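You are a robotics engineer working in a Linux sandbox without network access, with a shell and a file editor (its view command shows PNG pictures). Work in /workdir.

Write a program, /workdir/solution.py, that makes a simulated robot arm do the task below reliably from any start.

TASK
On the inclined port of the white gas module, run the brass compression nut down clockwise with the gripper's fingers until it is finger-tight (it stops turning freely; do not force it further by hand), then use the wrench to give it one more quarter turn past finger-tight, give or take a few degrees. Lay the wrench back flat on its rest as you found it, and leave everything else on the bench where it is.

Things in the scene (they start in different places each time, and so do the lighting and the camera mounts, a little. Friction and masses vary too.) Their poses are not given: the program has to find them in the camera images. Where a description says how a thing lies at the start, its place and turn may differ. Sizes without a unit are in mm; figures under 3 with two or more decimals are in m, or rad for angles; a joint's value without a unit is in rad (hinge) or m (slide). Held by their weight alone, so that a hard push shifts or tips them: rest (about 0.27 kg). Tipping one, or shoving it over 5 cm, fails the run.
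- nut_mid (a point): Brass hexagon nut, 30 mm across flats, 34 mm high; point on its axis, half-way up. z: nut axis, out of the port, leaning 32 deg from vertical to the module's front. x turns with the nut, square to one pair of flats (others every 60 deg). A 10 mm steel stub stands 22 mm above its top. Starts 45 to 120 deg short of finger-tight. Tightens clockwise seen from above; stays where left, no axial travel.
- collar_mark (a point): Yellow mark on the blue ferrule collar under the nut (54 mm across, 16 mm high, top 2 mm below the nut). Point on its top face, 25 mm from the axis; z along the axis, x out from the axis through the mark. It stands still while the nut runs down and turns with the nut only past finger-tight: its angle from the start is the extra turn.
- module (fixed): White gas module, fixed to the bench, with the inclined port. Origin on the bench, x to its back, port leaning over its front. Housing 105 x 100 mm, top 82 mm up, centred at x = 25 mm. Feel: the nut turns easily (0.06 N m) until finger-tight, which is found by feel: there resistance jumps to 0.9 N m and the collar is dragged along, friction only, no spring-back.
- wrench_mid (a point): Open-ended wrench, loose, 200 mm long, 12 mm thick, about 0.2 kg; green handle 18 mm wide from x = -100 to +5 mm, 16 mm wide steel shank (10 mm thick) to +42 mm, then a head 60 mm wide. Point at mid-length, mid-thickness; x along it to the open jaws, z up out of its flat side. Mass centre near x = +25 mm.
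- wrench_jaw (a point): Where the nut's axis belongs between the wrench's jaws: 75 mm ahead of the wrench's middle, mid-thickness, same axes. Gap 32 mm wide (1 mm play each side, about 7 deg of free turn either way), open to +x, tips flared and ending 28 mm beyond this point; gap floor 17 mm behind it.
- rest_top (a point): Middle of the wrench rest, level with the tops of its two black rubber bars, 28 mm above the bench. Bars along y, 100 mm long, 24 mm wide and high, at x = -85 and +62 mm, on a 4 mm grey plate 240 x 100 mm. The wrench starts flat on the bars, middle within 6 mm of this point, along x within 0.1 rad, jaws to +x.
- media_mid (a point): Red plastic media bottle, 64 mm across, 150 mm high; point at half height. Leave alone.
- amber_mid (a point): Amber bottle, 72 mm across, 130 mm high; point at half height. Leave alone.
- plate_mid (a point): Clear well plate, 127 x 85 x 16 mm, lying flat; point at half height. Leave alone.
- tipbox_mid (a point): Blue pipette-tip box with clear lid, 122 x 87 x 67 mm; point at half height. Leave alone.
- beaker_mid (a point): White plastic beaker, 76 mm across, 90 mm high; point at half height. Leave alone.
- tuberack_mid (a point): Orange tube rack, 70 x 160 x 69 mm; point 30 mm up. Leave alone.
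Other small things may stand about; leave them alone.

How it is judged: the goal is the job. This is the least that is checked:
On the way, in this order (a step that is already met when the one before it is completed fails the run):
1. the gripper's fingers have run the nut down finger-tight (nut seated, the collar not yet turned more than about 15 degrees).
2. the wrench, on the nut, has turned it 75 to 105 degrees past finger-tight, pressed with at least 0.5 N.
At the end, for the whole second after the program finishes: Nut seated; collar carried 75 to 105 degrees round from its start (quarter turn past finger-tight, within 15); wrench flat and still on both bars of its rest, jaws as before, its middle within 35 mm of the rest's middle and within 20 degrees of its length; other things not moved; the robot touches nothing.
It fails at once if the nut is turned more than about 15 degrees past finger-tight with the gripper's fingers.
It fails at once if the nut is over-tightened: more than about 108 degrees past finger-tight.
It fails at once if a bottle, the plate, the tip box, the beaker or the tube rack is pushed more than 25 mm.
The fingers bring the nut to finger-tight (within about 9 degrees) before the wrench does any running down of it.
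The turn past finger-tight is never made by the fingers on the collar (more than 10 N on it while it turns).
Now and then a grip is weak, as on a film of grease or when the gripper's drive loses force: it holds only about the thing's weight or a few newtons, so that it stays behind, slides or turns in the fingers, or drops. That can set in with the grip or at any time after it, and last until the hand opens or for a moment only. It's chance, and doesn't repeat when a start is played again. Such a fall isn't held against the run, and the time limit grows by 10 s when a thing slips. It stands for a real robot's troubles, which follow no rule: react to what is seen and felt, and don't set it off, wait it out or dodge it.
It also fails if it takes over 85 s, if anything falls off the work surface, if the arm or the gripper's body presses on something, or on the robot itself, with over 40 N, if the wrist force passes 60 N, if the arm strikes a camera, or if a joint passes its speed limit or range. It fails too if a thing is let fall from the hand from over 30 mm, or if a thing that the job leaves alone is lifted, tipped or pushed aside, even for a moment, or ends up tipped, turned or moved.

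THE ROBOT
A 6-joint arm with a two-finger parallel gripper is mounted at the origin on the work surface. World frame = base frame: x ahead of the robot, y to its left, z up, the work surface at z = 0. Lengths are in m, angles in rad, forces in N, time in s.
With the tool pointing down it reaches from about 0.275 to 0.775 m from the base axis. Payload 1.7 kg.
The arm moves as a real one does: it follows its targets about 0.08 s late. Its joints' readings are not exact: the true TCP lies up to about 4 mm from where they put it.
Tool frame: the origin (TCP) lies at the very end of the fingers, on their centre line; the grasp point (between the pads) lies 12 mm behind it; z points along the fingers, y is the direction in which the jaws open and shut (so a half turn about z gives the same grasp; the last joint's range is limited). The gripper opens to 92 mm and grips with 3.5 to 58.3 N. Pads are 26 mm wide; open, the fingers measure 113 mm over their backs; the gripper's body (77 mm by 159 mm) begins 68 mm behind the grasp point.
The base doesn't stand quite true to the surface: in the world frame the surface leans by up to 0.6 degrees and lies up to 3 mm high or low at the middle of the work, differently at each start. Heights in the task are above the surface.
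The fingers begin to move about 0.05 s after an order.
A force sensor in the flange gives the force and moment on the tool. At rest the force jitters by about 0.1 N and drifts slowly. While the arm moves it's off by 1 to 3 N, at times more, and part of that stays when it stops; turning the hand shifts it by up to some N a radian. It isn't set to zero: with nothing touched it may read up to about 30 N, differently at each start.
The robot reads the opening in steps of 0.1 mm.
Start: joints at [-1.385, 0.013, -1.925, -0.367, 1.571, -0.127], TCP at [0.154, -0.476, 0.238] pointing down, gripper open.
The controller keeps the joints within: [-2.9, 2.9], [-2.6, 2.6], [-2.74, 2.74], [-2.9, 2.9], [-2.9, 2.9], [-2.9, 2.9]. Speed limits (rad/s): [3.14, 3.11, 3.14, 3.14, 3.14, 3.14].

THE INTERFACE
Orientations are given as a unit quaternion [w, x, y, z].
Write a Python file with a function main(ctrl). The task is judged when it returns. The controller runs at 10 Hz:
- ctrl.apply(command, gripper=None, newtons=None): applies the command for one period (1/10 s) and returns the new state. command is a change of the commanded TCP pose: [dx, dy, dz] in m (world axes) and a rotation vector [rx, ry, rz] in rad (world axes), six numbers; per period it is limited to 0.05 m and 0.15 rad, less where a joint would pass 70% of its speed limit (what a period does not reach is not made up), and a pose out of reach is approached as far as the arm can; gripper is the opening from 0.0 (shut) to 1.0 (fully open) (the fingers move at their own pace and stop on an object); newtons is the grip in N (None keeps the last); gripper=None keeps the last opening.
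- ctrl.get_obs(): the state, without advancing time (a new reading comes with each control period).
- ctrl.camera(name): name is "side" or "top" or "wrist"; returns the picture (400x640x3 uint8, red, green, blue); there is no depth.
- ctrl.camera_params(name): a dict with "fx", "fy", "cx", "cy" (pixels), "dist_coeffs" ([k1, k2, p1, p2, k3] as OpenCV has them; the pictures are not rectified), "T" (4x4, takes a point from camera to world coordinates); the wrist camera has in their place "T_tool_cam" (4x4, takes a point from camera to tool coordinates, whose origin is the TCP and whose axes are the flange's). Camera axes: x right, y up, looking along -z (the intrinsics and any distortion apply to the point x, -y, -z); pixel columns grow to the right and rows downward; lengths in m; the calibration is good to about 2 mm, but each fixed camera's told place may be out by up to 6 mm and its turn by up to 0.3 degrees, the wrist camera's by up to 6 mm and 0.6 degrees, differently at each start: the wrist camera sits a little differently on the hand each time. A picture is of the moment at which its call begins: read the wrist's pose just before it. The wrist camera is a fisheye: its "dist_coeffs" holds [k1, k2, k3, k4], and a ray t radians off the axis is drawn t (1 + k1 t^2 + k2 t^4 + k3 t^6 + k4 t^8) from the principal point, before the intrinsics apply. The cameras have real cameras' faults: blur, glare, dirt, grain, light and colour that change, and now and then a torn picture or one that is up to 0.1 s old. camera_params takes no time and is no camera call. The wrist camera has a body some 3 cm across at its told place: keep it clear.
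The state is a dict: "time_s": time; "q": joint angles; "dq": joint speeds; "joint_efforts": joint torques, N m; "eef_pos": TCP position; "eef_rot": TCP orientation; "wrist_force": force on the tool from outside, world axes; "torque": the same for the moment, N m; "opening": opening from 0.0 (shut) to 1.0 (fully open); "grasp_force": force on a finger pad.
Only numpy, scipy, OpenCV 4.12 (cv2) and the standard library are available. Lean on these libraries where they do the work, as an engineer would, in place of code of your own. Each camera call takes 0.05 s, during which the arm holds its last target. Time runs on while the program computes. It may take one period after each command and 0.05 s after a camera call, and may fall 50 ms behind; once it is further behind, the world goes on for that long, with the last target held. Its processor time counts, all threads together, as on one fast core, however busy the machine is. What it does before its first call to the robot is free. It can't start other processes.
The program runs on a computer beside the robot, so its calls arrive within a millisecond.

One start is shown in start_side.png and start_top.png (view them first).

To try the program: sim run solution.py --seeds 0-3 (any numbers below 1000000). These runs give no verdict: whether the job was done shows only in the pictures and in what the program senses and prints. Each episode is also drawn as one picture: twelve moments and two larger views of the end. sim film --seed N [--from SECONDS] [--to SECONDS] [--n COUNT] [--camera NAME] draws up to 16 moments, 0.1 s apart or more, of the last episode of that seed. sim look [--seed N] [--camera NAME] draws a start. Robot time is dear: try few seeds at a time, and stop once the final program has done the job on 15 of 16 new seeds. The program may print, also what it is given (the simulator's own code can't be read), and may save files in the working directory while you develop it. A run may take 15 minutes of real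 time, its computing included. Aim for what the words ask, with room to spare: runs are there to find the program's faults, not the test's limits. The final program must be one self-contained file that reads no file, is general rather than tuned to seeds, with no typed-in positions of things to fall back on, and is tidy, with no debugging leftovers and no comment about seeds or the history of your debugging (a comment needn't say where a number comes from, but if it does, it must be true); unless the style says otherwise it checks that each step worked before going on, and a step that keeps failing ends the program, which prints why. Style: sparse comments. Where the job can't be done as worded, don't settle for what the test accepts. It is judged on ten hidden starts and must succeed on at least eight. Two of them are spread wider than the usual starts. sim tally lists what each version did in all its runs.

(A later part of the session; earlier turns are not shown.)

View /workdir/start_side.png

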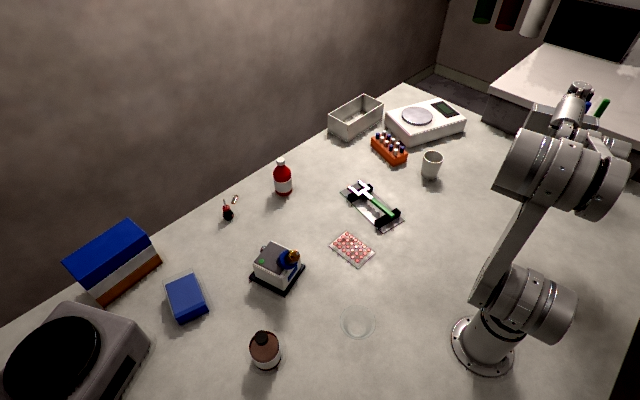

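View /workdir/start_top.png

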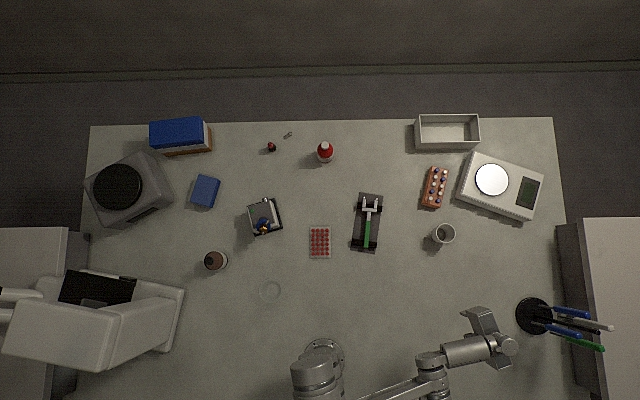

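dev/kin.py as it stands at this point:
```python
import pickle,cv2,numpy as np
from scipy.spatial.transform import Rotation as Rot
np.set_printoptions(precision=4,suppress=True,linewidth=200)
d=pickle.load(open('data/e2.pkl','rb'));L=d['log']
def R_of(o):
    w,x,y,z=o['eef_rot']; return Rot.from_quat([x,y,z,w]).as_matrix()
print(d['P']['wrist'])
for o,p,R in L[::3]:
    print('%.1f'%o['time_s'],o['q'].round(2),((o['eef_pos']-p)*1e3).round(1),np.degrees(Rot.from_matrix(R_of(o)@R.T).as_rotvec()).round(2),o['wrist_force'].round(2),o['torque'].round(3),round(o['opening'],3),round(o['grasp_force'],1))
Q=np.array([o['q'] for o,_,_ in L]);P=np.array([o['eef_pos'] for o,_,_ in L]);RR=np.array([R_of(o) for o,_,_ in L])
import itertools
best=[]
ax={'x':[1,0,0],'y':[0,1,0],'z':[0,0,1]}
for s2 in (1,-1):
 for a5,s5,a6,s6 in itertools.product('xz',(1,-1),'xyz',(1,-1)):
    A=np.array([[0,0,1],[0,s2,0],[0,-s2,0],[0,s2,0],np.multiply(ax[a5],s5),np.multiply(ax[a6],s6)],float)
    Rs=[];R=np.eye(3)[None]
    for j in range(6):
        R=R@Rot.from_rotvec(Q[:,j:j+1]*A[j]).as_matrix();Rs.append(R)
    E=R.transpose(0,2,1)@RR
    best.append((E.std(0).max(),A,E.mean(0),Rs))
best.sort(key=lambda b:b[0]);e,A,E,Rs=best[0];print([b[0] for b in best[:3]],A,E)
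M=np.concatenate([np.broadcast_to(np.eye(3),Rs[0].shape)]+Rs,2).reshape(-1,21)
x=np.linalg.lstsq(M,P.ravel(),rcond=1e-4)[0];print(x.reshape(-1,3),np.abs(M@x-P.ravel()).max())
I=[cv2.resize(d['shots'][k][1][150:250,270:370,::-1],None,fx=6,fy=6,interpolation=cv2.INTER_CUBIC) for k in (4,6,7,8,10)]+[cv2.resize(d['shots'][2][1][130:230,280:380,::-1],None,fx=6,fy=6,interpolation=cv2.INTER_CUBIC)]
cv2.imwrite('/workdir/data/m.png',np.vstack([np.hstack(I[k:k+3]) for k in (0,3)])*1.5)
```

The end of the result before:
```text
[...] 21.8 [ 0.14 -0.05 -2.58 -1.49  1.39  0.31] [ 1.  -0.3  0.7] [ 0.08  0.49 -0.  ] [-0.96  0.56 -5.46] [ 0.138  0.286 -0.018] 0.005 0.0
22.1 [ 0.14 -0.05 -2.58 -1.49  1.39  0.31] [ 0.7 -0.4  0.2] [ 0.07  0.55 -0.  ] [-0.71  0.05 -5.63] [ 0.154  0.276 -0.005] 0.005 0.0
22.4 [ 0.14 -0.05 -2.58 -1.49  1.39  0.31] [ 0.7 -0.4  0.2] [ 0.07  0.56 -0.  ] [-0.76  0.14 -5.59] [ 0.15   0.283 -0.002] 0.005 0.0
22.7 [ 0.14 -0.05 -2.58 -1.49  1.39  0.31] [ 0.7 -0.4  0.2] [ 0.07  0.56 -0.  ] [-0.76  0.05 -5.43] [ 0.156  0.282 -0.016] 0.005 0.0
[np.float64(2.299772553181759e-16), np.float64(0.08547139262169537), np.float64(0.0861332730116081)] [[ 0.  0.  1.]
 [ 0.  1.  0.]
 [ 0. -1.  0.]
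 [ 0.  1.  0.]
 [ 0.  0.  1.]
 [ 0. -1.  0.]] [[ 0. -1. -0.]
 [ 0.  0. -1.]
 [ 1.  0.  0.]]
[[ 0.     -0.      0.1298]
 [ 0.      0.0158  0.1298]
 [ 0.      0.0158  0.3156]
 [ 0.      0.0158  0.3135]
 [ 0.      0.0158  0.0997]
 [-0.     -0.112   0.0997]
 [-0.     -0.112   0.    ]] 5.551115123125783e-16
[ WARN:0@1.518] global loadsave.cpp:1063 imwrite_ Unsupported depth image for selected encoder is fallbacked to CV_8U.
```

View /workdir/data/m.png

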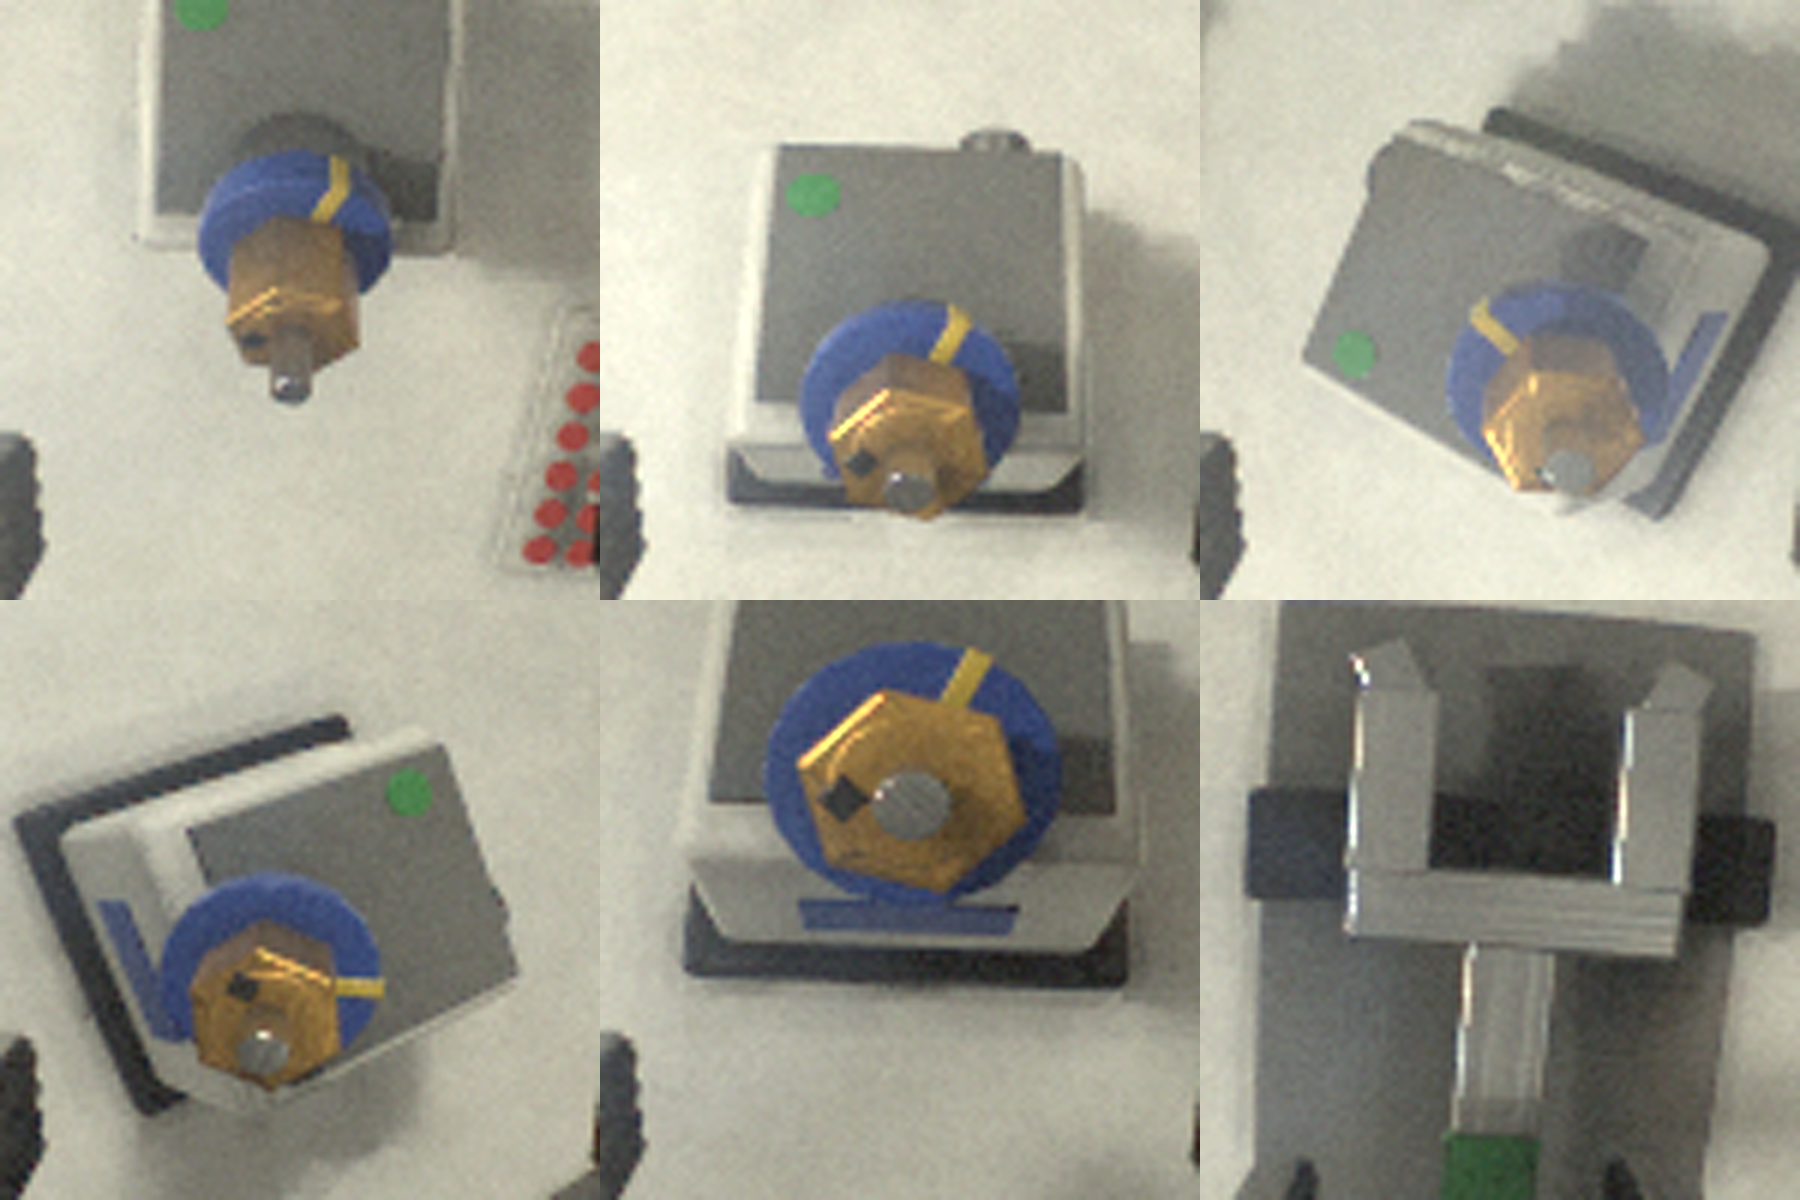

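```bash
cd /workdir; cat > dev/a_base.py <<'E'
"""Run the gas port's nut down by hand, add a quarter turn with the wrench, put the wrench back."""
import itertools

import cv2
import numpy as np
from scipy import ndimage
from scipy.optimize import least_squares
from scipy.spatial.transform import Rotation

DEG = np.pi / 180
SIXTH = 60 * DEG

PORT_LEAN = 32 * DEG
NUT_SEARCH_HEIGHT = 0.14
WRENCH_REST_HEIGHT = 0.034
JAW_X = 0.075
GRIP_X = 0.023
PAD_DEPTH = 0.012
FULL_OPENING = 0.092

SHOULDER_Z, SIDE_OFFSET, UPPER_ARM, FOREARM, WRIST_LINK, HAND = 0.2596, 0.0632, 0.3156, 0.3135, 0.1994, 0.224
FLANGE_TO_TOOL = np.array([[0.0, -1, 0], [0, 0, -1], [1, 0, 0]])


class Failure(Exception):
    """A step that cannot be completed."""


# ---------------------------------------------------------------- geometry

def shift(x=0.0, y=0.0, z=0.0):
    T = np.eye(4)
    T[:3, 3] = x, y, z
    return T


def turn(x=0.0, y=0.0, z=0.0):
    T = np.eye(4)
    T[:3, :3] = cv2.Rodrigues(np.array([x, y, z], float))[0]
    return T


DOWN = turn(x=np.pi)
inv = np.linalg.inv
norm = np.linalg.norm


def carry(T, points):
    return np.asarray(points) @ T[:3, :3].T + T[:3, 3]


def difference(A, B):
    """Translation and rotation vector, in world axes, that take pose A to pose B."""
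    return np.r_[B[:3, 3] - A[:3, 3], Rotation.from_matrix(B[:3, :3] @ A[:3, :3].T).as_rotvec()]


def displaced(T, delta):
    moved = turn(*delta[3:]) @ T
    moved[:3, 3] = T[:3, 3] + delta[:3]
    return moved


def wrap(angle, period=2 * np.pi):
    return (angle + period / 2) % period - period / 2


def heading(T):
    return np.arctan2(T[1, 0], T[0, 0])


def ring(radius, z, angles):
    return np.stack([radius * np.cos(angles), radius * np.sin(angles), np.full(len(angles), z)], 1)


def tool_pose(q):
    T = (turn(z=q[0]) @ shift(y=SIDE_OFFSET, z=SHOULDER_Z) @ turn(y=q[1]) @ shift(z=UPPER_ARM)
         @ turn(y=-q[2]) @ shift(z=FOREARM) @ turn(y=q[3]) @ shift(z=WRIST_LINK)
         @ turn(z=q[4]) @ shift(y=-HAND) @ turn(y=-q[5]))
    T[:3, :3] = T[:3, :3] @ FLANGE_TO_TOOL
    return T


def joints(T):
    wrist = T[:3, 3] - HAND * T[:3, 2]
    radial = np.sqrt(max(wrist[0] ** 2 + wrist[1] ** 2 - SIDE_OFFSET ** 2, 1e-6))
    q1 = np.arctan2(wrist[1], wrist[0]) - np.arctan2(SIDE_OFFSET, radial)
    pitch, q5, roll = Rotation.from_matrix((turn(z=-q1) @ T)[:3, :3] @ FLANGE_TO_TOOL.T).as_euler("YZY")
    x, z = radial - WRIST_LINK * np.sin(pitch), wrist[2] - SHOULDER_Z - WRIST_LINK * np.cos(pitch)
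    bend = np.arccos(np.clip((x * x + z * z - UPPER_ARM ** 2 - FOREARM ** 2) / (2 * UPPER_ARM * FOREARM), -1, 1))
    q2 = np.arctan2(x, z) - np.arctan2(FOREARM * np.sin(bend), UPPER_ARM + FOREARM * np.cos(bend))
    return np.array([q1, q2, -bend, pitch - q2 - bend, q5, -roll])


def reach_margin(T):
    """Room, roughly in m, before the arm folds onto its base, stretches out or meets a joint limit."""
    q = joints(T)
    radial = UPPER_ARM * np.sin(q[1]) + FOREARM * np.sin(q[1] - q[2])
    return min(radial - 0.13, 0.2 * (-q[2] - 0.45), 0.2 * (2.82 - np.abs(q[3:]).max()))


E
cat > dev/b_vis.py <<'E'
# ---------------------------------------------------------------- pictures

class View:
    """A white-balanced picture and where it was taken from."""

    def __init__(self, picture, lens, mount, hand=None):
        picture = picture.astype(np.float32)
        middle = picture[110:290:3, 170:470:3].reshape(-1, 3)
        brightness = middle.sum(1)
        white = np.median(middle[brightness >= np.median(brightness)], axis=0)
        self.image = picture / np.maximum(white, 1)
        self.lens, self.mount = lens, mount
        self.hand = np.eye(4) if hand is None else hand

    @property
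    def eye(self):
        return (self.hand @ self.mount)[:3, 3]

    def project(self, points, mount=None):
        local = carry(inv(self.hand @ (self.mount if mount is None else mount)), points)
        x, y, z = local[..., 0], -local[..., 1], -local[..., 2]
        k = self.lens["dist_coeffs"]
        if len(k) == 4:
            r = np.hypot(x, y) + 1e-12
            t = np.arctan2(r, z)
            scale = t * np.polyval([*k[::-1], 1], t * t) / r
            x, y = x * scale, y * scale
        else:
            x, y = x / z, y / z
            r2 = np.minimum(x * x + y * y, 2.0)
            scale = np.polyval([k[4], k[1], k[0], 1], r2) + 2 * k[2] * y + 2 * k[3] * x
            x, y = x * scale + k[3] * r2, y * scale + k[2] * r2
        return np.stack([self.lens["fx"] * x + self.lens["cx"], self.lens["fy"] * y + self.lens["cy"]], -1)

    def sample(self, pixels):
        return cv2.remap(self.image, pixels.astype(np.float32), None, cv2.INTER_LINEAR,
                         borderMode=cv2.BORDER_REPLICATE)

    def colours(self, points):
        return self.sample(self.project(points))


def tints(rgb):
    """Blue, brass-or-yellow and green evidence, each from 0 to 1."""
    r, g, b = np.moveaxis(rgb, -1, 0)
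    level = rgb.max(-1) + 0.15
    amounts = b - np.maximum(r, g), np.minimum(r - b, 2 * (g - b)), g - np.maximum(r, b)
    return [np.clip((amount / level - 0.03) / 0.15, 0, 1) for amount in amounts]


# ---------------------------------------------------------------- bench survey

CELL = 0.004
BENCH = np.stack(np.meshgrid(np.arange(0.2, 0.9, CELL), np.arange(-0.62, 0.62, CELL), indexing="ij"), -1)


def plan_view(view, height):
    return view.colours(np.dstack([BENCH, np.full(BENCH.shape[:2], height)]))


def stencil(radius):
    steps = np.arange(-int(radius / CELL), int(radius / CELL) + 1) * CELL
    return np.meshgrid(steps, steps, indexing="ij")


def mean_under(layer, mask):
    return cv2.filter2D(layer, -1, (mask / mask.sum()).astype(np.float32))


def peaks(score, floor):
    cells = np.argwhere((score == ndimage.maximum_filter(score, 21)) & (score > floor))
    return sorted(map(tuple, cells), key=lambda cell: -score[cell])


def spot_nut(views):
    """Likely places of the nut, best first: brass next to blue, with no colour around them."""
    r = np.hypot(*stencil(0.08))
    score = 0
    for view in views:
        blue = tints(plan_view(view, NUT_SEARCH_HEIGHT - 0.02))[0]
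        brass = tints(plan_view(view, NUT_SEARCH_HEIGHT))[1]
        both = mean_under(blue, r < 0.04) * mean_under(brass, r < 0.02)
        score += np.maximum(np.sqrt(np.abs(both)) - 1.5 * mean_under(blue + brass, (r > 0.05) & (r < 0.08)), 0)
    return [np.r_[BENCH[cell], NUT_SEARCH_HEIGHT] for cell in peaks(score / len(views), 0.04)]


def spot_handle(views, height):
    """Rough pose of the green handle's middle (x along it, either way), or None."""
    green = np.mean([tints(plan_view(view, height + 0.004))[2] for view in views], axis=0)
    x, y = stencil(0.08)
    angles = np.arange(-90, 90, 6) * DEG
    scores = []
    for a in angles:
        along, across = np.abs(x * np.cos(a) + y * np.sin(a)), np.abs(y * np.cos(a) - x * np.sin(a))
        bar = (along < 0.053) & (across < 0.009)
        around = (along < 0.07) & (across < 0.03) & ((along > 0.058) | (across > 0.016))
        scores.append(mean_under(green, bar) - 1.5 * mean_under(green, around))
    k, i, j = np.unravel_index(np.argmax(scores), np.shape(scores))
    return shift(*BENCH[i, j], height) @ turn(z=angles[k]) if scores[k][i, j] > 0.15 else None


def spot_obstacles(views):
    """Things tall enough to meet the wrench, as upright cylinders (x, y, radius, height)."""
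    x, y = stencil(0.05)
    rim = np.exp(-((np.hypot(x, y) - 0.036) / 0.004) ** 2)
    radial = rim / rim.sum() * np.exp(2j * np.arctan2(y, x))
    roundness, darkness, coloured = 0, 0, 1
    for view, weight in zip(views, (0.65, 0.35)):
        plan = plan_view(view, 0.088)
        log = np.log(plan + 0.1)
        gradient = cv2.Sobel(log, -1, 0, 1) + 1j * cv2.Sobel(log, -1, 1, 0)
        edge = (gradient ** 2).mean(-1)
        edge /= np.abs(edge) + 0.1
        roundness += weight * sum(cv2.filter2D(part(edge).copy(), -1, part(radial).copy())
                                  for part in (np.real, np.imag))
        darkness += weight * cv2.blur(log[..., 0] - log[..., 2], (11, 11))
        blue, orange, _ = tints(plan_view(view, 0.06))
        coloured *= cv2.blur(blue + orange, (5, 5))
    things = [(*BENCH[cell], 0.04, 0.15 if darkness[cell] > 0.1 else 0.09, roundness[cell], darkness[cell]) for cell in peaks(roundness, 0.2)]
    things += [(*place, 0.015, 0.07,0,0) for place in BENCH[::4, ::4][coloured[::4, ::4] > 0.4]]
    return np.array(things).reshape(-1, 6)


E
cat > dev/t_coarse.py <<'E'
exec(open('dev/a_base.py').read()+open('dev/b_vis.py').read())
import pickle,time
np.set_printoptions(precision=3,suppress=True,linewidth=200)
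d=pickle.load(open('data/e2.pkl','rb'));P=d['P']
o=d['shots'][7][0];print(o['q'],joints(tool_pose(o['q'])),tool_pose(o['q'])[:3,3]-o['eef_pos'])
print(P['top']['T'],P['side']['T'])
out=[]
for s in range(36):
    V=[View(cv2.imread(f'data/L/{n}_{s}.png')[:,:,::-1],P[n],P[n]['T']) for n in ('top','side')]
    t=time.process_time();n=spot_nut(V[:1]);n2=spot_nut(V[1:]);h=spot_handle(V[:1],.034);h2=spot_handle(V[1:],.034);ob=spot_obstacles([V[0],V[0]])
    print(s,[a[:2] for a in n],[a[:2] for a in n2],None if h is None else h[:2,3],None if h2 is None else h2[:2,3],round(time.process_time()-t,2))
    im=cv2.imread(f'data/L/top_{s}.png');pt=lambda p:tuple(V[0].project(np.array(p)).round().astype(int).tolist())
    for b in ob:
        cv2.circle(im,pt([b[0],b[1],.08]),int(b[2]/.0038) if b[2]>.02 else 1,(0,0,255) if b[3]>.1 else (0,255,255))
        if b[4]: cv2.putText(im,'%d/%d'%(b[4]*100,b[5]*100),pt([b[0]+.05,b[1]+.05,.08]),0,.35,(255,0,0))
    if n: cv2.circle(im,pt(n[0]),8,(255,0,255))
    out.append(im[115:300,170:490])
cv2.imwrite('data/m.png',np.vstack([np.hstack(out[k:k+6]) for k in range(0,36,6)]))
E
python3 dev/t_coarse.py
```

View /workdir/data/m.png

```text
[ 0.118  0.217 -2.545 -1.726  1.408  1.502] [ 0.118  0.217 -2.545 -1.726  1.408  1.502] [ 0. -0.  0.]
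[[ 0.014  0.987 -0.163  0.377]
 [-1.     0.017  0.014 -0.004]
 [ 0.017  0.163  0.987  1.453]
 [ 0.     0.     0.     1.   ]] [[-0.716  0.502 -0.485  0.034]
 [-0.698 -0.519  0.493  0.561]
 [-0.004  0.692  0.722  0.96 ]
 [ 0.     0.     0.     1.   ]]
0 [array([0.684, 0.136])] [array([0.692, 0.128])] [ 0.564 -0.092] [ 0.56  -0.088] 0.98
1 [array([ 0.46 , -0.152])] [array([ 0.464, -0.156])] [0.496 0.3  ] [0.508 0.3  ] 1.03
2 [array([0.496, 0.08 ])] [array([0.488, 0.092]), array([0.312, 0.448])] [ 0.532 -0.176] [ 0.532 -0.164] 0.96
3 [array([ 0.608, -0.3  ])] [] [0.556 0.152] [0.548 0.2  ] 0.84
4 [array([0.596, 0.244]), array([ 0.588, -0.136])] [] [ 0.492 -0.12 ] [ 0.524 -0.092] 1.03
5 [array([ 0.632, -0.256]), array([0.584, 0.28 ])] [] [0.492 0.336] [0.488 0.348] 0.88
6 [array([0.48 , 0.236]), array([0.4  , 0.448]), array([ 0.632, -0.136])] [array([0.492, 0.256])] [ 0.524 -0.132] [ 0.536 -0.108] 1.08
7 [array([ 0.512, -0.288]), array([0.696, 0.092]), array([ 0.78 , -0.004])] [] [0.62  0.088] [0.652 0.096] 1.08
8 [array([0.536, 0.268]), array([ 0.684, -0.196])] [array([0.516, 0.264]), array([ 0.64, -0.16]), array([ 0.48 , -0.128])] [ 0.588 -0.2  ] [ 0.58  -0.204] 1.04
9 [array([ 0.5  , -0.308]), array([0.604, 0.2  ])] [array([ 0.472, -0.284])] [0.516 0.228] [0.528 0.24 ] 0.82
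10 [array([0.624, 0.216])] [array([0.592, 0.224]), array([ 0.596, -0.544])] [ 0.572 -0.264] [ 0.548 -0.256] 0.94
11 [array([0.564, 0.228])] [array([0.592, 0.24 ]), array([0.36, 0.54])] [ 0.416 -0.276] [ 0.448 -0.284] 1.0
12 [array([ 0.62 , -0.124])] [array([ 0.624, -0.16 ])] [0.524 0.176] [0.528 0.148] 1.02
13 [array([ 0.608, -0.168])] [array([ 0.588, -0.148]), array([ 0.896, -0.62 ]), array([ 0.604, -0.532])] [0.528 0.252] [0.532 0.268] 1.08
14 [array([ 0.56 , -0.224]), array([0.42 , 0.452])] [array([ 0.532, -0.184])] [0.564 0.084] [0.536 0.1  ] 0.97
15 [array([0.556, 0.148])] [array([0.532, 0.172]), array([ 0.556, -0.056])] [ 0.56  -0.148] [ 0.532 -0.128] 1.0
16 [array([ 0.472, -0.164]), array([0.368, 0.452])] [array([ 0.512, -0.152]), array([ 0.896, -0.496]), array([ 0.776, -0.62 ])] [0.452 0.26 ] [0.48  0.296] 0.92
17 [array([0.644, 0.204])] [array([0.648, 0.232])] [ 0.456 -0.292] [ 0.456 -0.28 ] 0.78
18 [array([ 0.548, -0.16 ])] [array([ 0.524, -0.136]), array([0.424, 0.18 ])] [0.536 0.076] [0.512 0.096] 1.06
19 [array([ 0.448, -0.108])] [array([ 0.464, -0.116])] [0.464 0.236] [0.496 0.236] 1.16
20 [array([ 0.54 , -0.232])] [array([0.612, 0.132]), array([ 0.716, -0.62 ])] [0.536 0.08 ] [0.548 0.052] 1.12
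21 [array([0.504, 0.244]), array([ 0.588, -0.132]), array([ 0.744, -0.028])] [array([0.512, 0.244]), array([ 0.736, -0.424]), array([ 0.684, -0.568]), array([ 0.416, -0.368]), array([0.74 , 0.248]), array([ 0.544, -0.096])] [ 0.504 -0.132] [ 0.508 -0.124] 1.08
22 [array([ 0.688, -0.088])] [array([ 0.672, -0.072])] [0.512 0.192] [0.512 0.204] 0.77
23 [array([0.592, 0.272]), array([ 0.636, -0.212]), array([0.452, 0.432])] [array([0.604, 0.264])] [ 0.548 -0.204] [ 0.572 -0.244] 0.9
24 [array([ 0.532, -0.276]), array([0.596, 0.228]), array([0.472, 0.284])] [array([ 0.556, -0.276])] [0.508 0.272] [0.52  0.284] 0.95
25 [array([0.64 , 0.252])] [array([0.62 , 0.252])] [ 0.56  -0.348] [ 0.524 -0.36 ] 0.94
26 [array([0.548, 0.216]), array([0.464, 0.444])] [array([0.524, 0.232])] [ 0.532 -0.152] [ 0.516 -0.136] 0.96
27 [array([ 0.664, -0.104]), array([0.624, 0.06 ])] [array([ 0.66 , -0.124]), array([0.896, 0.42 ])] [0.548 0.08 ] [0.54 0.08] 0.96
28 [array([0.636, 0.22 ])] [array([0.684, 0.232])] [ 0.408 -0.224] [ 0.432 -0.212] 0.93
29 [array([0.496, 0.1  ])] [array([0.5 , 0.12]), array([ 0.708, -0.484])] [ 0.544 -0.256] [ 0.536 -0.24 ] 0.95
30 [array([0.504, 0.292]), array([0.46, 0.4 ]), array([ 0.692, -0.6  ])] [array([0.512, 0.284])] [ 0.532 -0.268] [ 0.52  -0.284] 0.98
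31 [array([ 0.508, -0.28 ]), array([0.424, 0.492])] [array([ 0.516, -0.272])] [0.5   0.296] [0.528 0.296] 0.96
32 [array([ 0.676, -0.2  ]), array([ 0.312, -0.208])] [array([ 0.664, -0.2  ])] [0.548 0.268] [0.56  0.284] 0.96
33 [array([ 0.592, -0.324])] [] [0.556 0.096] [0.572 0.096] 0.89
34 [array([0.584, 0.144]), array([ 0.612, -0.128])] [array([0.62 , 0.156]), array([ 0.604, -0.092])] [ 0.52  -0.172] [ 0.56 -0.18] 0.96
35 [array([ 0.552, -0.2  ]), array([0.38 , 0.424])] [array([ 0.536, -0.16 ])] [0.588 0.08 ] [0.592 0.104] 0.94
```

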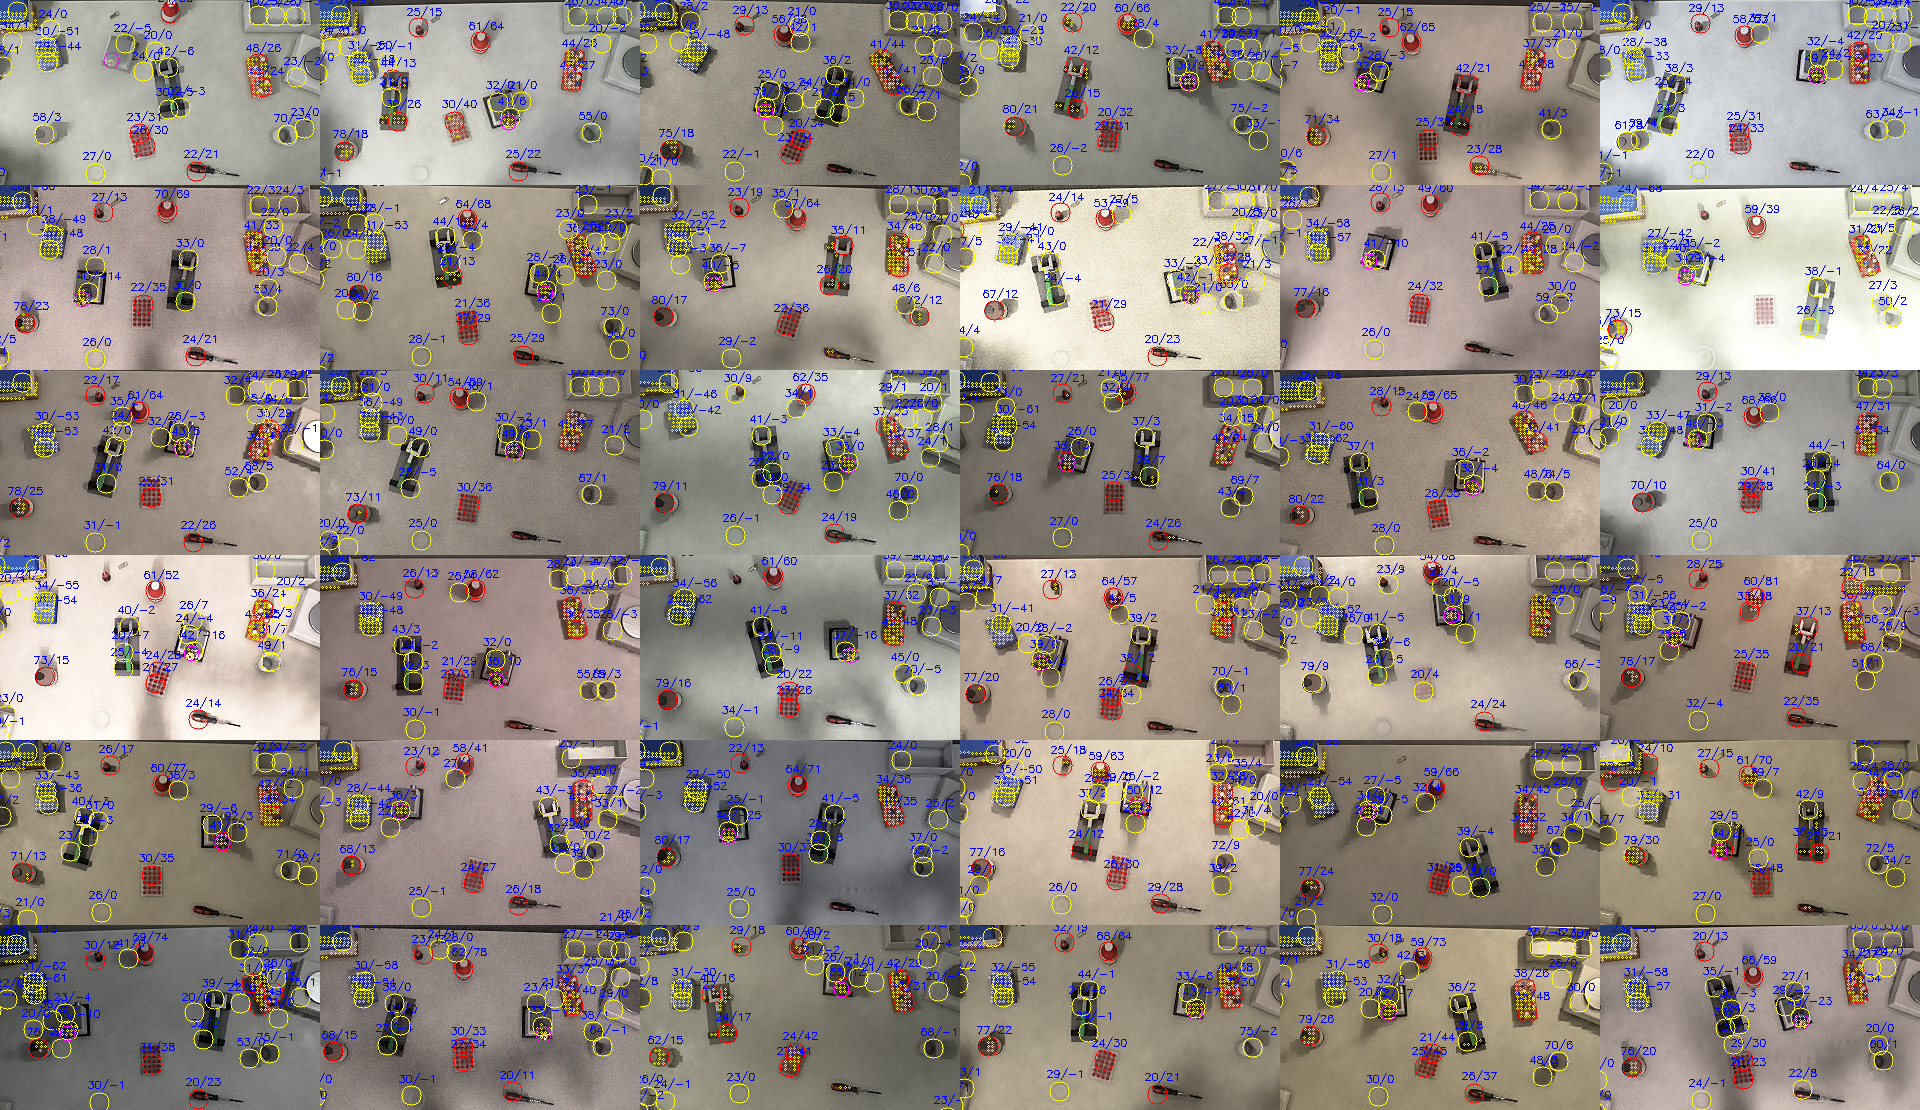

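```bash
cd /workdir; cat > dev/c_fit.py <<'E'
# ---------------------------------------------------------------- outline fitting

def match_edges(view, pixels, normals, strength, reach):
    """Strongest edge along each normal within `reach` pixels: its place and its strength."""
    steps = np.arange(-reach - 1, reach + 1.01, 0.25)
    profile = view.sample(pixels[:, None] + steps[:, None] * normals[:, None])
    slope = 4 * ndimage.gaussian_filter1d(profile, 2.5, axis=1, order=1, mode="nearest")
    response = strength(slope)[:, 4:-4] * (1 - 0.3 * (steps[4:-4] / reach) ** 2)
    return pixels + steps[4:-4][response.argmax(1), None] * normals, response.max(1)


def fit_outline(views, start, spread, place, outline, reaches):
    """Fit parameters so that a model's outline lies on the edges in the views.

    place(parameters) gives the model's pose and the camera's mount. outline(view, parameters) gives
    model points, their normals in the picture and a function from colour slopes to edge strength.
    Returns the parameters and the share of the outline that lies on an edge.
    """
    start, spread = np.array(start, float), np.array(spread, float)
    change = np.zeros(len(start))

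    def misses(change):
        pose, mount = place(start + spread * change)
        return np.concatenate([((view.project(carry(pose, points), mount) - found) * normals).sum(1)
                               for view, points, normals, found in matches])

    def residuals(change):
        miss = misses(change) / tolerance
        return np.r_[weights * miss / np.sqrt(1 + miss ** 2 / 4), change]

    for reach in reaches:
        parameters = start + spread * change
        pose, mount = place(parameters)
        matches, weights = [], []
        for view in views:
            points, normals, strength = outline(view, parameters)
            found, power = match_edges(view, view.project(carry(pose, points), mount), normals, strength, reach)
            matches.append((view, points, normals, found))
            weights.append(np.clip((power - 0.012) / 0.04, 0, 1))
        weights, tolerance = np.concatenate(weights), 0.25 * reach
        change = least_squares(residuals, change, max_nfev=6).x
    return start + spread * change, np.mean((np.abs(misses(change)) < 1.0) & (weights > 0.2))


def unit_normals(tangents):
    return np.stack([tangents[:, 1], -tangents[:, 0]], 1) / (norm(tangents, axis=1, keepdims=True) + 1e-9)


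def prism(radius, bottom, top, angles):
    return np.vstack([ring(radius, bottom, angles), ring(radius, top, angles)])


ROUND = np.arange(0, 360, 10) * DEG
NUT = prism(0.015 / np.cos(30 * DEG), -0.017, 0.017, np.arange(30, 360, 60) * DEG)
COLLAR = prism(0.027, -0.035, -0.019, ROUND)
STUB = prism(0.005, 0.017, 0.039, ROUND[::3])


class Port:
    """The nut's pose, fitted together with the wrist camera's mounting error."""

    # Nut position, module heading, lean, nut angle, camera shift, camera turn.
    FREE = np.array([0.02, 0.02, 0.02, 0.3, 0.005, 0.3] + [0.004] * 3 + [0.005] * 3)
    KNOWN_CAMERA = FREE * (np.arange(12) < 6)
    KNOWN_PORT = np.array([0.002, 0.002, 0.002, 0, 0, 0.3] + [0] * 6)

    def __init__(self, position, module_heading, told_mount):
        self.parameters = np.r_[position, module_heading, PORT_LEAN, np.zeros(7)]
        self.told_mount = told_mount

    def place(self, p):
        return (shift(*p[:3]) @ turn(z=p[3]) @ turn(y=-p[4]) @ turn(z=p[5]),
                displaced(self.told_mount, p[6:]))

    @property
    def frame(self):
        """At the nut's middle, z along its axis, x towards the module's back."""
        return self.place(self.parameters)[0] @ turn(z=-self.flats)

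    @property
    def mount(self):
        return self.place(self.parameters)[1]

    @property
    def flats(self):
        return self.parameters[5]

    def outline(self, view, parameters):
        pose, mount = self.place(parameters)
        points, normals, signs, in_front = [], [], [], []
        for solid, sign in (STUB, 0), (NUT, 1), (COLLAR, -1):
            pixels = view.project(carry(pose, solid), mount).astype(np.float32)
            hull = cv2.convexHull(pixels, returnPoints=False)[:, 0]
            if sign:
                loop = np.r_[hull, hull[0]]
                sides = np.diff(pixels[loop], axis=0)
                run = np.r_[0, np.cumsum(norm(sides, axis=1))]
                at = np.interp(np.arange(1, run[-1], 2.5), run, np.arange(len(loop)))
                side, share = at.astype(int), (at % 1)[:, None]
                spots = solid[loop[side]] * (1 - share) + solid[loop[side + 1]] * share
                seen = np.array([all(cv2.pointPolygonTest(cover, pixel.tolist(), True) < -1.5 for cover in in_front)
                                 for pixel in pixels[loop[side]] + share * sides[side]])
                points.append(spots[seen])
                normals.append(unit_normals(sides[side])[seen])
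                signs += [sign] * seen.sum()
            in_front.append(pixels[hull])
        return np.vstack(points), np.vstack(normals), lambda slope: np.c_[signs] * (slope @ [-0.7, -0.3, 1.0])

    def fit(self, views, spread, reaches=(4, 2.5, 2)):
        self.parameters, quality = fit_outline(views, self.parameters, spread, self.place, self.outline, reaches)
        return quality

    def fit_any_angle(self, views, spread, reaches=(4, 2.5, 2)):
        starts = [self.parameters + (np.arange(12) == 5) * angle * DEG for angle in (0, -20, 20)]
        self.parameters, quality = max((fit_outline(views, start, spread, self.place, self.outline, reaches)
                                        for start in starts), key=lambda result: result[1])
        return quality

    def mark_angle(self, views):
        """Angle of the collar's yellow mark, or None if it is hidden."""
        angles = np.arange(360) * DEG
        spots = np.array([ring(radius, -0.019, angles) for radius in (0.021, 0.023, 0.025)])
        total, count = 0, 0.01
        for view in views:
            eye = carry(inv(self.frame), (view.hand @ self.mount)[:3, 3])
            rays = [spots + (eye - spots) * rise / (eye[2] + 0.019) for rise in (0.012, 0.024, 0.036)]
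            seen = np.all([norm(ray[..., :2], axis=-1) > 0.0185 for ray in rays], axis=0)
            rgb = view.sample(view.project(carry(self.frame, spots), self.mount))
            total += (np.maximum(rgb @ [0.5, 0.5, -1], 0) * seen).sum(0)
            count += seen.sum(0)
        yellow = ndimage.gaussian_filter1d(total / count, 3, mode="wrap")
        best = yellow.argmax()
        whole = np.roll(count, 9 - best)[:19].min() > 1
        return angles[best] if whole and yellow[best] > 0.04 + 2 * np.roll(yellow, -best)[20:-20].max() else None


def first_guess_of_port(view, rough):
    """Nut position and module heading from a view from above, or None."""
    steps = np.arange(-0.07, 0.07, 0.001)
    grid = rough + np.stack(np.meshgrid(steps, steps, [0.0], indexing="ij"), -1)[:, :, 0]
    blue, brass, _ = tints(view.colours(grid))
    nut = grid.reshape(-1, 3)[(cv2.GaussianBlur(brass, (0, 0), 10) * cv2.blur(blue, (80, 80))).argmax()]
    blue *= norm(grid - nut, axis=-1) < 0.055
    if blue.sum() < 150:
        return None
    back = (blue[..., None] * (grid - nut)).sum((0, 1))
    return nut, np.arctan2(back[1], back[0])


def wrench_outline_model():
    """Points along the wrench's edges, their outward directions, half thicknesses and greenness."""
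    half = [(-100, 0), (-100, 9), (5, 9), (5, 0), None, (6, 8), (42, 8), (42, 30), (92, 30), None,
            (92, 16), (58, 16), (58, 0)]
    rows = []
    for a, b in zip(half, half[1:]):
        if a and b:
            length = norm(np.subtract(b, a))
            dx, dy = np.subtract(b, a) / length
            count = max(3, int(length / 4))
            for s, side in itertools.product((np.arange(count) + 0.5) * length / count, (1, -1)):
                x, y = a[0] + s * dx, a[1] + s * dy
                rows.append((x / 1000, side * y / 1000, 0, -dy, side * dx, 0, 0.005 if y == 8 else 0.006, x <= 5))
    rows = np.array(rows)
    return rows[:, :3], rows[:, 3:6], rows[:, 6], rows[:, 7] > 0


WRENCH_POINTS, WRENCH_OUTWARD, WRENCH_HALF, WRENCH_GREEN = wrench_outline_model()


def wrench_outline(view, pose, half_gap):
    """The part of the wrench's outline that the gripper, with its pads at +-half_gap, leaves in sight."""
    side_seen = ((carry(inv(pose), view.eye) - WRENCH_POINTS) * WRENCH_OUTWARD).sum(1) > 0
    side_seen &= np.abs(WRENCH_POINTS[:, 0] - 0.005) > 1e-6
    points = WRENCH_POINTS + np.outer(np.where(side_seen, -WRENCH_HALF, WRENCH_HALF), [0, 0, 1])
    in_hand, eye = carry(inv(view.hand) @ pose, points), view.mount[:3, 3]
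    x, y, z = np.moveaxis(in_hand + np.linspace(0, 0.7, 30)[:, None, None] * (eye - in_hand), -1, 0)
    finger = (np.abs(x) < 0.016) & (z < 0.002) & (np.abs(np.abs(y) - half_gap - 0.005) < 0.008)
    seen = ~(finger | ((np.abs(x) < 0.043) & (z < -0.075))).any(0)
    seen[0] = True
    points, green = points[seen], WRENCH_GREEN[seen, None]
    ahead = points + 0.001 * np.cross(WRENCH_OUTWARD[seen], [0, 0, 1])
    normals = unit_normals(view.project(carry(pose, ahead)) - view.project(carry(pose, points)))
    return points, normals, lambda slope: np.where(green, slope @ [0.8, -1.6, 0.8], 0.5 * norm(slope, axis=-1))


def fit_wrench(views, pose, spread, half_gap, reaches=(6, 4, 2.5, 2)):
    """Refine the wrench's pose; `spread` is its freedom along and about its own axes at the grip."""
    def place(p):
        return pose @ shift(GRIP_X) @ displaced(np.eye(4), p) @ shift(-GRIP_X), views[-1].mount

    p, quality = fit_outline(views, np.zeros(6), spread, place,
                             lambda view, p: wrench_outline(view, place(p)[0], half_gap), reaches)
    return place(p)[0], quality


E
cat > dev/util.py <<'E'
import pickle,time
np.set_printoptions(precision=4,suppress=True,linewidth=200)
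def pose_of(o):
    T=shift(*o['eef_pos']);T[:3,:3]=Rotation.from_quat(o['eef_rot'],scalar_first=True).as_matrix();return T
def overlay(v,px,half=45,S=5,c=None):
    c=(px.mean(0) if c is None else np.array(c)).round().astype(int);c=np.clip(c,half,[640-half,400-half])
    im=np.clip(v.image[c[1]-half:c[1]+half,c[0]-half:c[0]+half,::-1]*200,0,255).astype(np.uint8)
    im=cv2.resize(im,None,fx=S,fy=S,interpolation=cv2.INTER_CUBIC)
    for p in px: cv2.circle(im,tuple(((p-c+half+.5)*S-.5).round().astype(int).tolist()),1,(0,0,255),-1)
    return im
def sheet(I,n=4,f='data/m.png'):
    I=list(I)+[I[0]*0]*(-len(I)%n);cv2.imwrite(f,np.vstack([np.hstack(I[k:k+n]) for k in range(0,len(I),n)]))
E
cat > dev/t_fit.py <<'E'
exec(''.join(open(f'dev/{n}.py').read() for n in ('a_base','b_vis','c_fit','util')))
d=pickle.load(open('data/e2.pkl','rb'));P=d['P']['wrist'];M=P['T_tool_cam']
V=[View(im,P,M,pose_of(o)) for o,im in d['shots']]
t=time.time()
g=first_guess_of_port(V[4],np.array([.496,.08,.14]));print(g)
p=Port(*g,M);print(p.fit_any_angle(V[4:5],Port.KNOWN_CAMERA,(7,4,2)),p.parameters,time.time()-t)
p0=p.parameters.copy()
for S in ([4,7,8],[4,6,8],[4,8,10],[4,5,6,7,8,9,10]):
    p.parameters=p0.copy();t=time.time()
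    print(p.fit_any_angle([V[i] for i in S],Port.FREE,(7,4,2)),p.fit([V[i] for i in S],Port.FREE),p.parameters,time.time()-t)
I=[overlay(v,v.project(carry(p.place(p.parameters)[0],p.outline(v,p.parameters)[0]),p.mount)) for v in V[4:11]]
p0=p.parameters.copy()
for v in V[4:11]:
    p.parameters=p0.copy();q=p.fit_any_angle([v],Port.KNOWN_PORT);print(q,(p.parameters-p0)[:3]*1e3,p.flats/DEG,p.mark_angle([v])/DEG)
for v in V: v.mount=p.mount
W0=shift(.575,-.185,.034)@turn(z=-.25)
for S in ([0],[1],[2],[0,1],[0,1,2,3]):
    W,q=fit_wrench([V[i] for i in S],W0,[.02,.02,.01,.005,.005,.2],.046);print(S,q,W[:3,3],heading(W))
I+=[overlay(v,v.project(carry(W,wrench_outline(v,W,.046)[0])),75,3) for v in V[:3]]
sheet(I)
E
python3 dev/t_fit.py
```

View /workdir/data/m.png

```text
(array([0.486, 0.075, 0.14 ]), np.float64(-0.12130085844771885))
0.8928571428571429 [ 0.4801  0.0766  0.1177 -0.2249  0.5587 -0.2583  0.      0.      0.      0.      0.      0.    ] 0.5511631965637207
0.907608695652174 0.9135135135135135 [ 0.4866  0.078   0.1263 -0.2378  0.5501 -0.245   0.0049 -0.0006 -0.0065  0.007   0.0025  0.0003] 1.2376043796539307
0.9398907103825137 0.9456521739130435 [ 0.4865  0.078   0.1263 -0.2323  0.557  -0.2421  0.0049 -0.0016 -0.0071  0.0038  0.0029 -0.0028] 0.9041633605957031
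0.947136563876652 0.9466666666666667 [ 0.4849  0.0771  0.1297 -0.2422  0.5536 -0.2467  0.0042  0.0002 -0.0088  0.0043 -0.0004  0.0068] 0.8101675510406494
0.9305555555555556 0.9338677354709419 [ 0.4864  0.078   0.1268 -0.2326  0.5573 -0.2562  0.0011 -0.0005 -0.0051  0.0072  0.0143  0.0002] 1.9250166416168213
0.9137931034482759 [-0.2131 -0.037  -1.7885] -12.39661032172405 335.0
0.9166666666666666 [ 0.0896  0.014  -0.9334] -18.330288343993832 335.0
0.953125 [ 0.0372  0.0247 -1.0749] -15.052925060542643 335.0
0.8787878787878788 [-0.2752  0.0517 -0.0613] -18.33230444351624 335.0
0.9848484848484849 [ 0.539  -0.681  -1.6695] -14.369792209246992 335.0
0.9873417721518988 [ 0.7466 -0.1632 -0.5494] -13.578399935475062 335.0
0.9615384615384616 [-0.0184  0.004   0.0814] -14.790607317460667 335.0
[0] 1.0 [ 0.5694 -0.1879  0.0305] -0.2813645863566749
[1] 0.8488372093023255 [ 0.5676 -0.1882  0.0316] -0.27959478664243514
[2] 0.7631578947368421 [ 0.5688 -0.1888  0.0313] -0.2787196456789153
[0, 1] 0.911504424778761 [ 0.569  -0.188   0.0313] -0.28435850892663983
[0, 1, 2, 3] 0.9095022624434389 [ 0.569  -0.1882  0.0307] -0.28466066565718706
```

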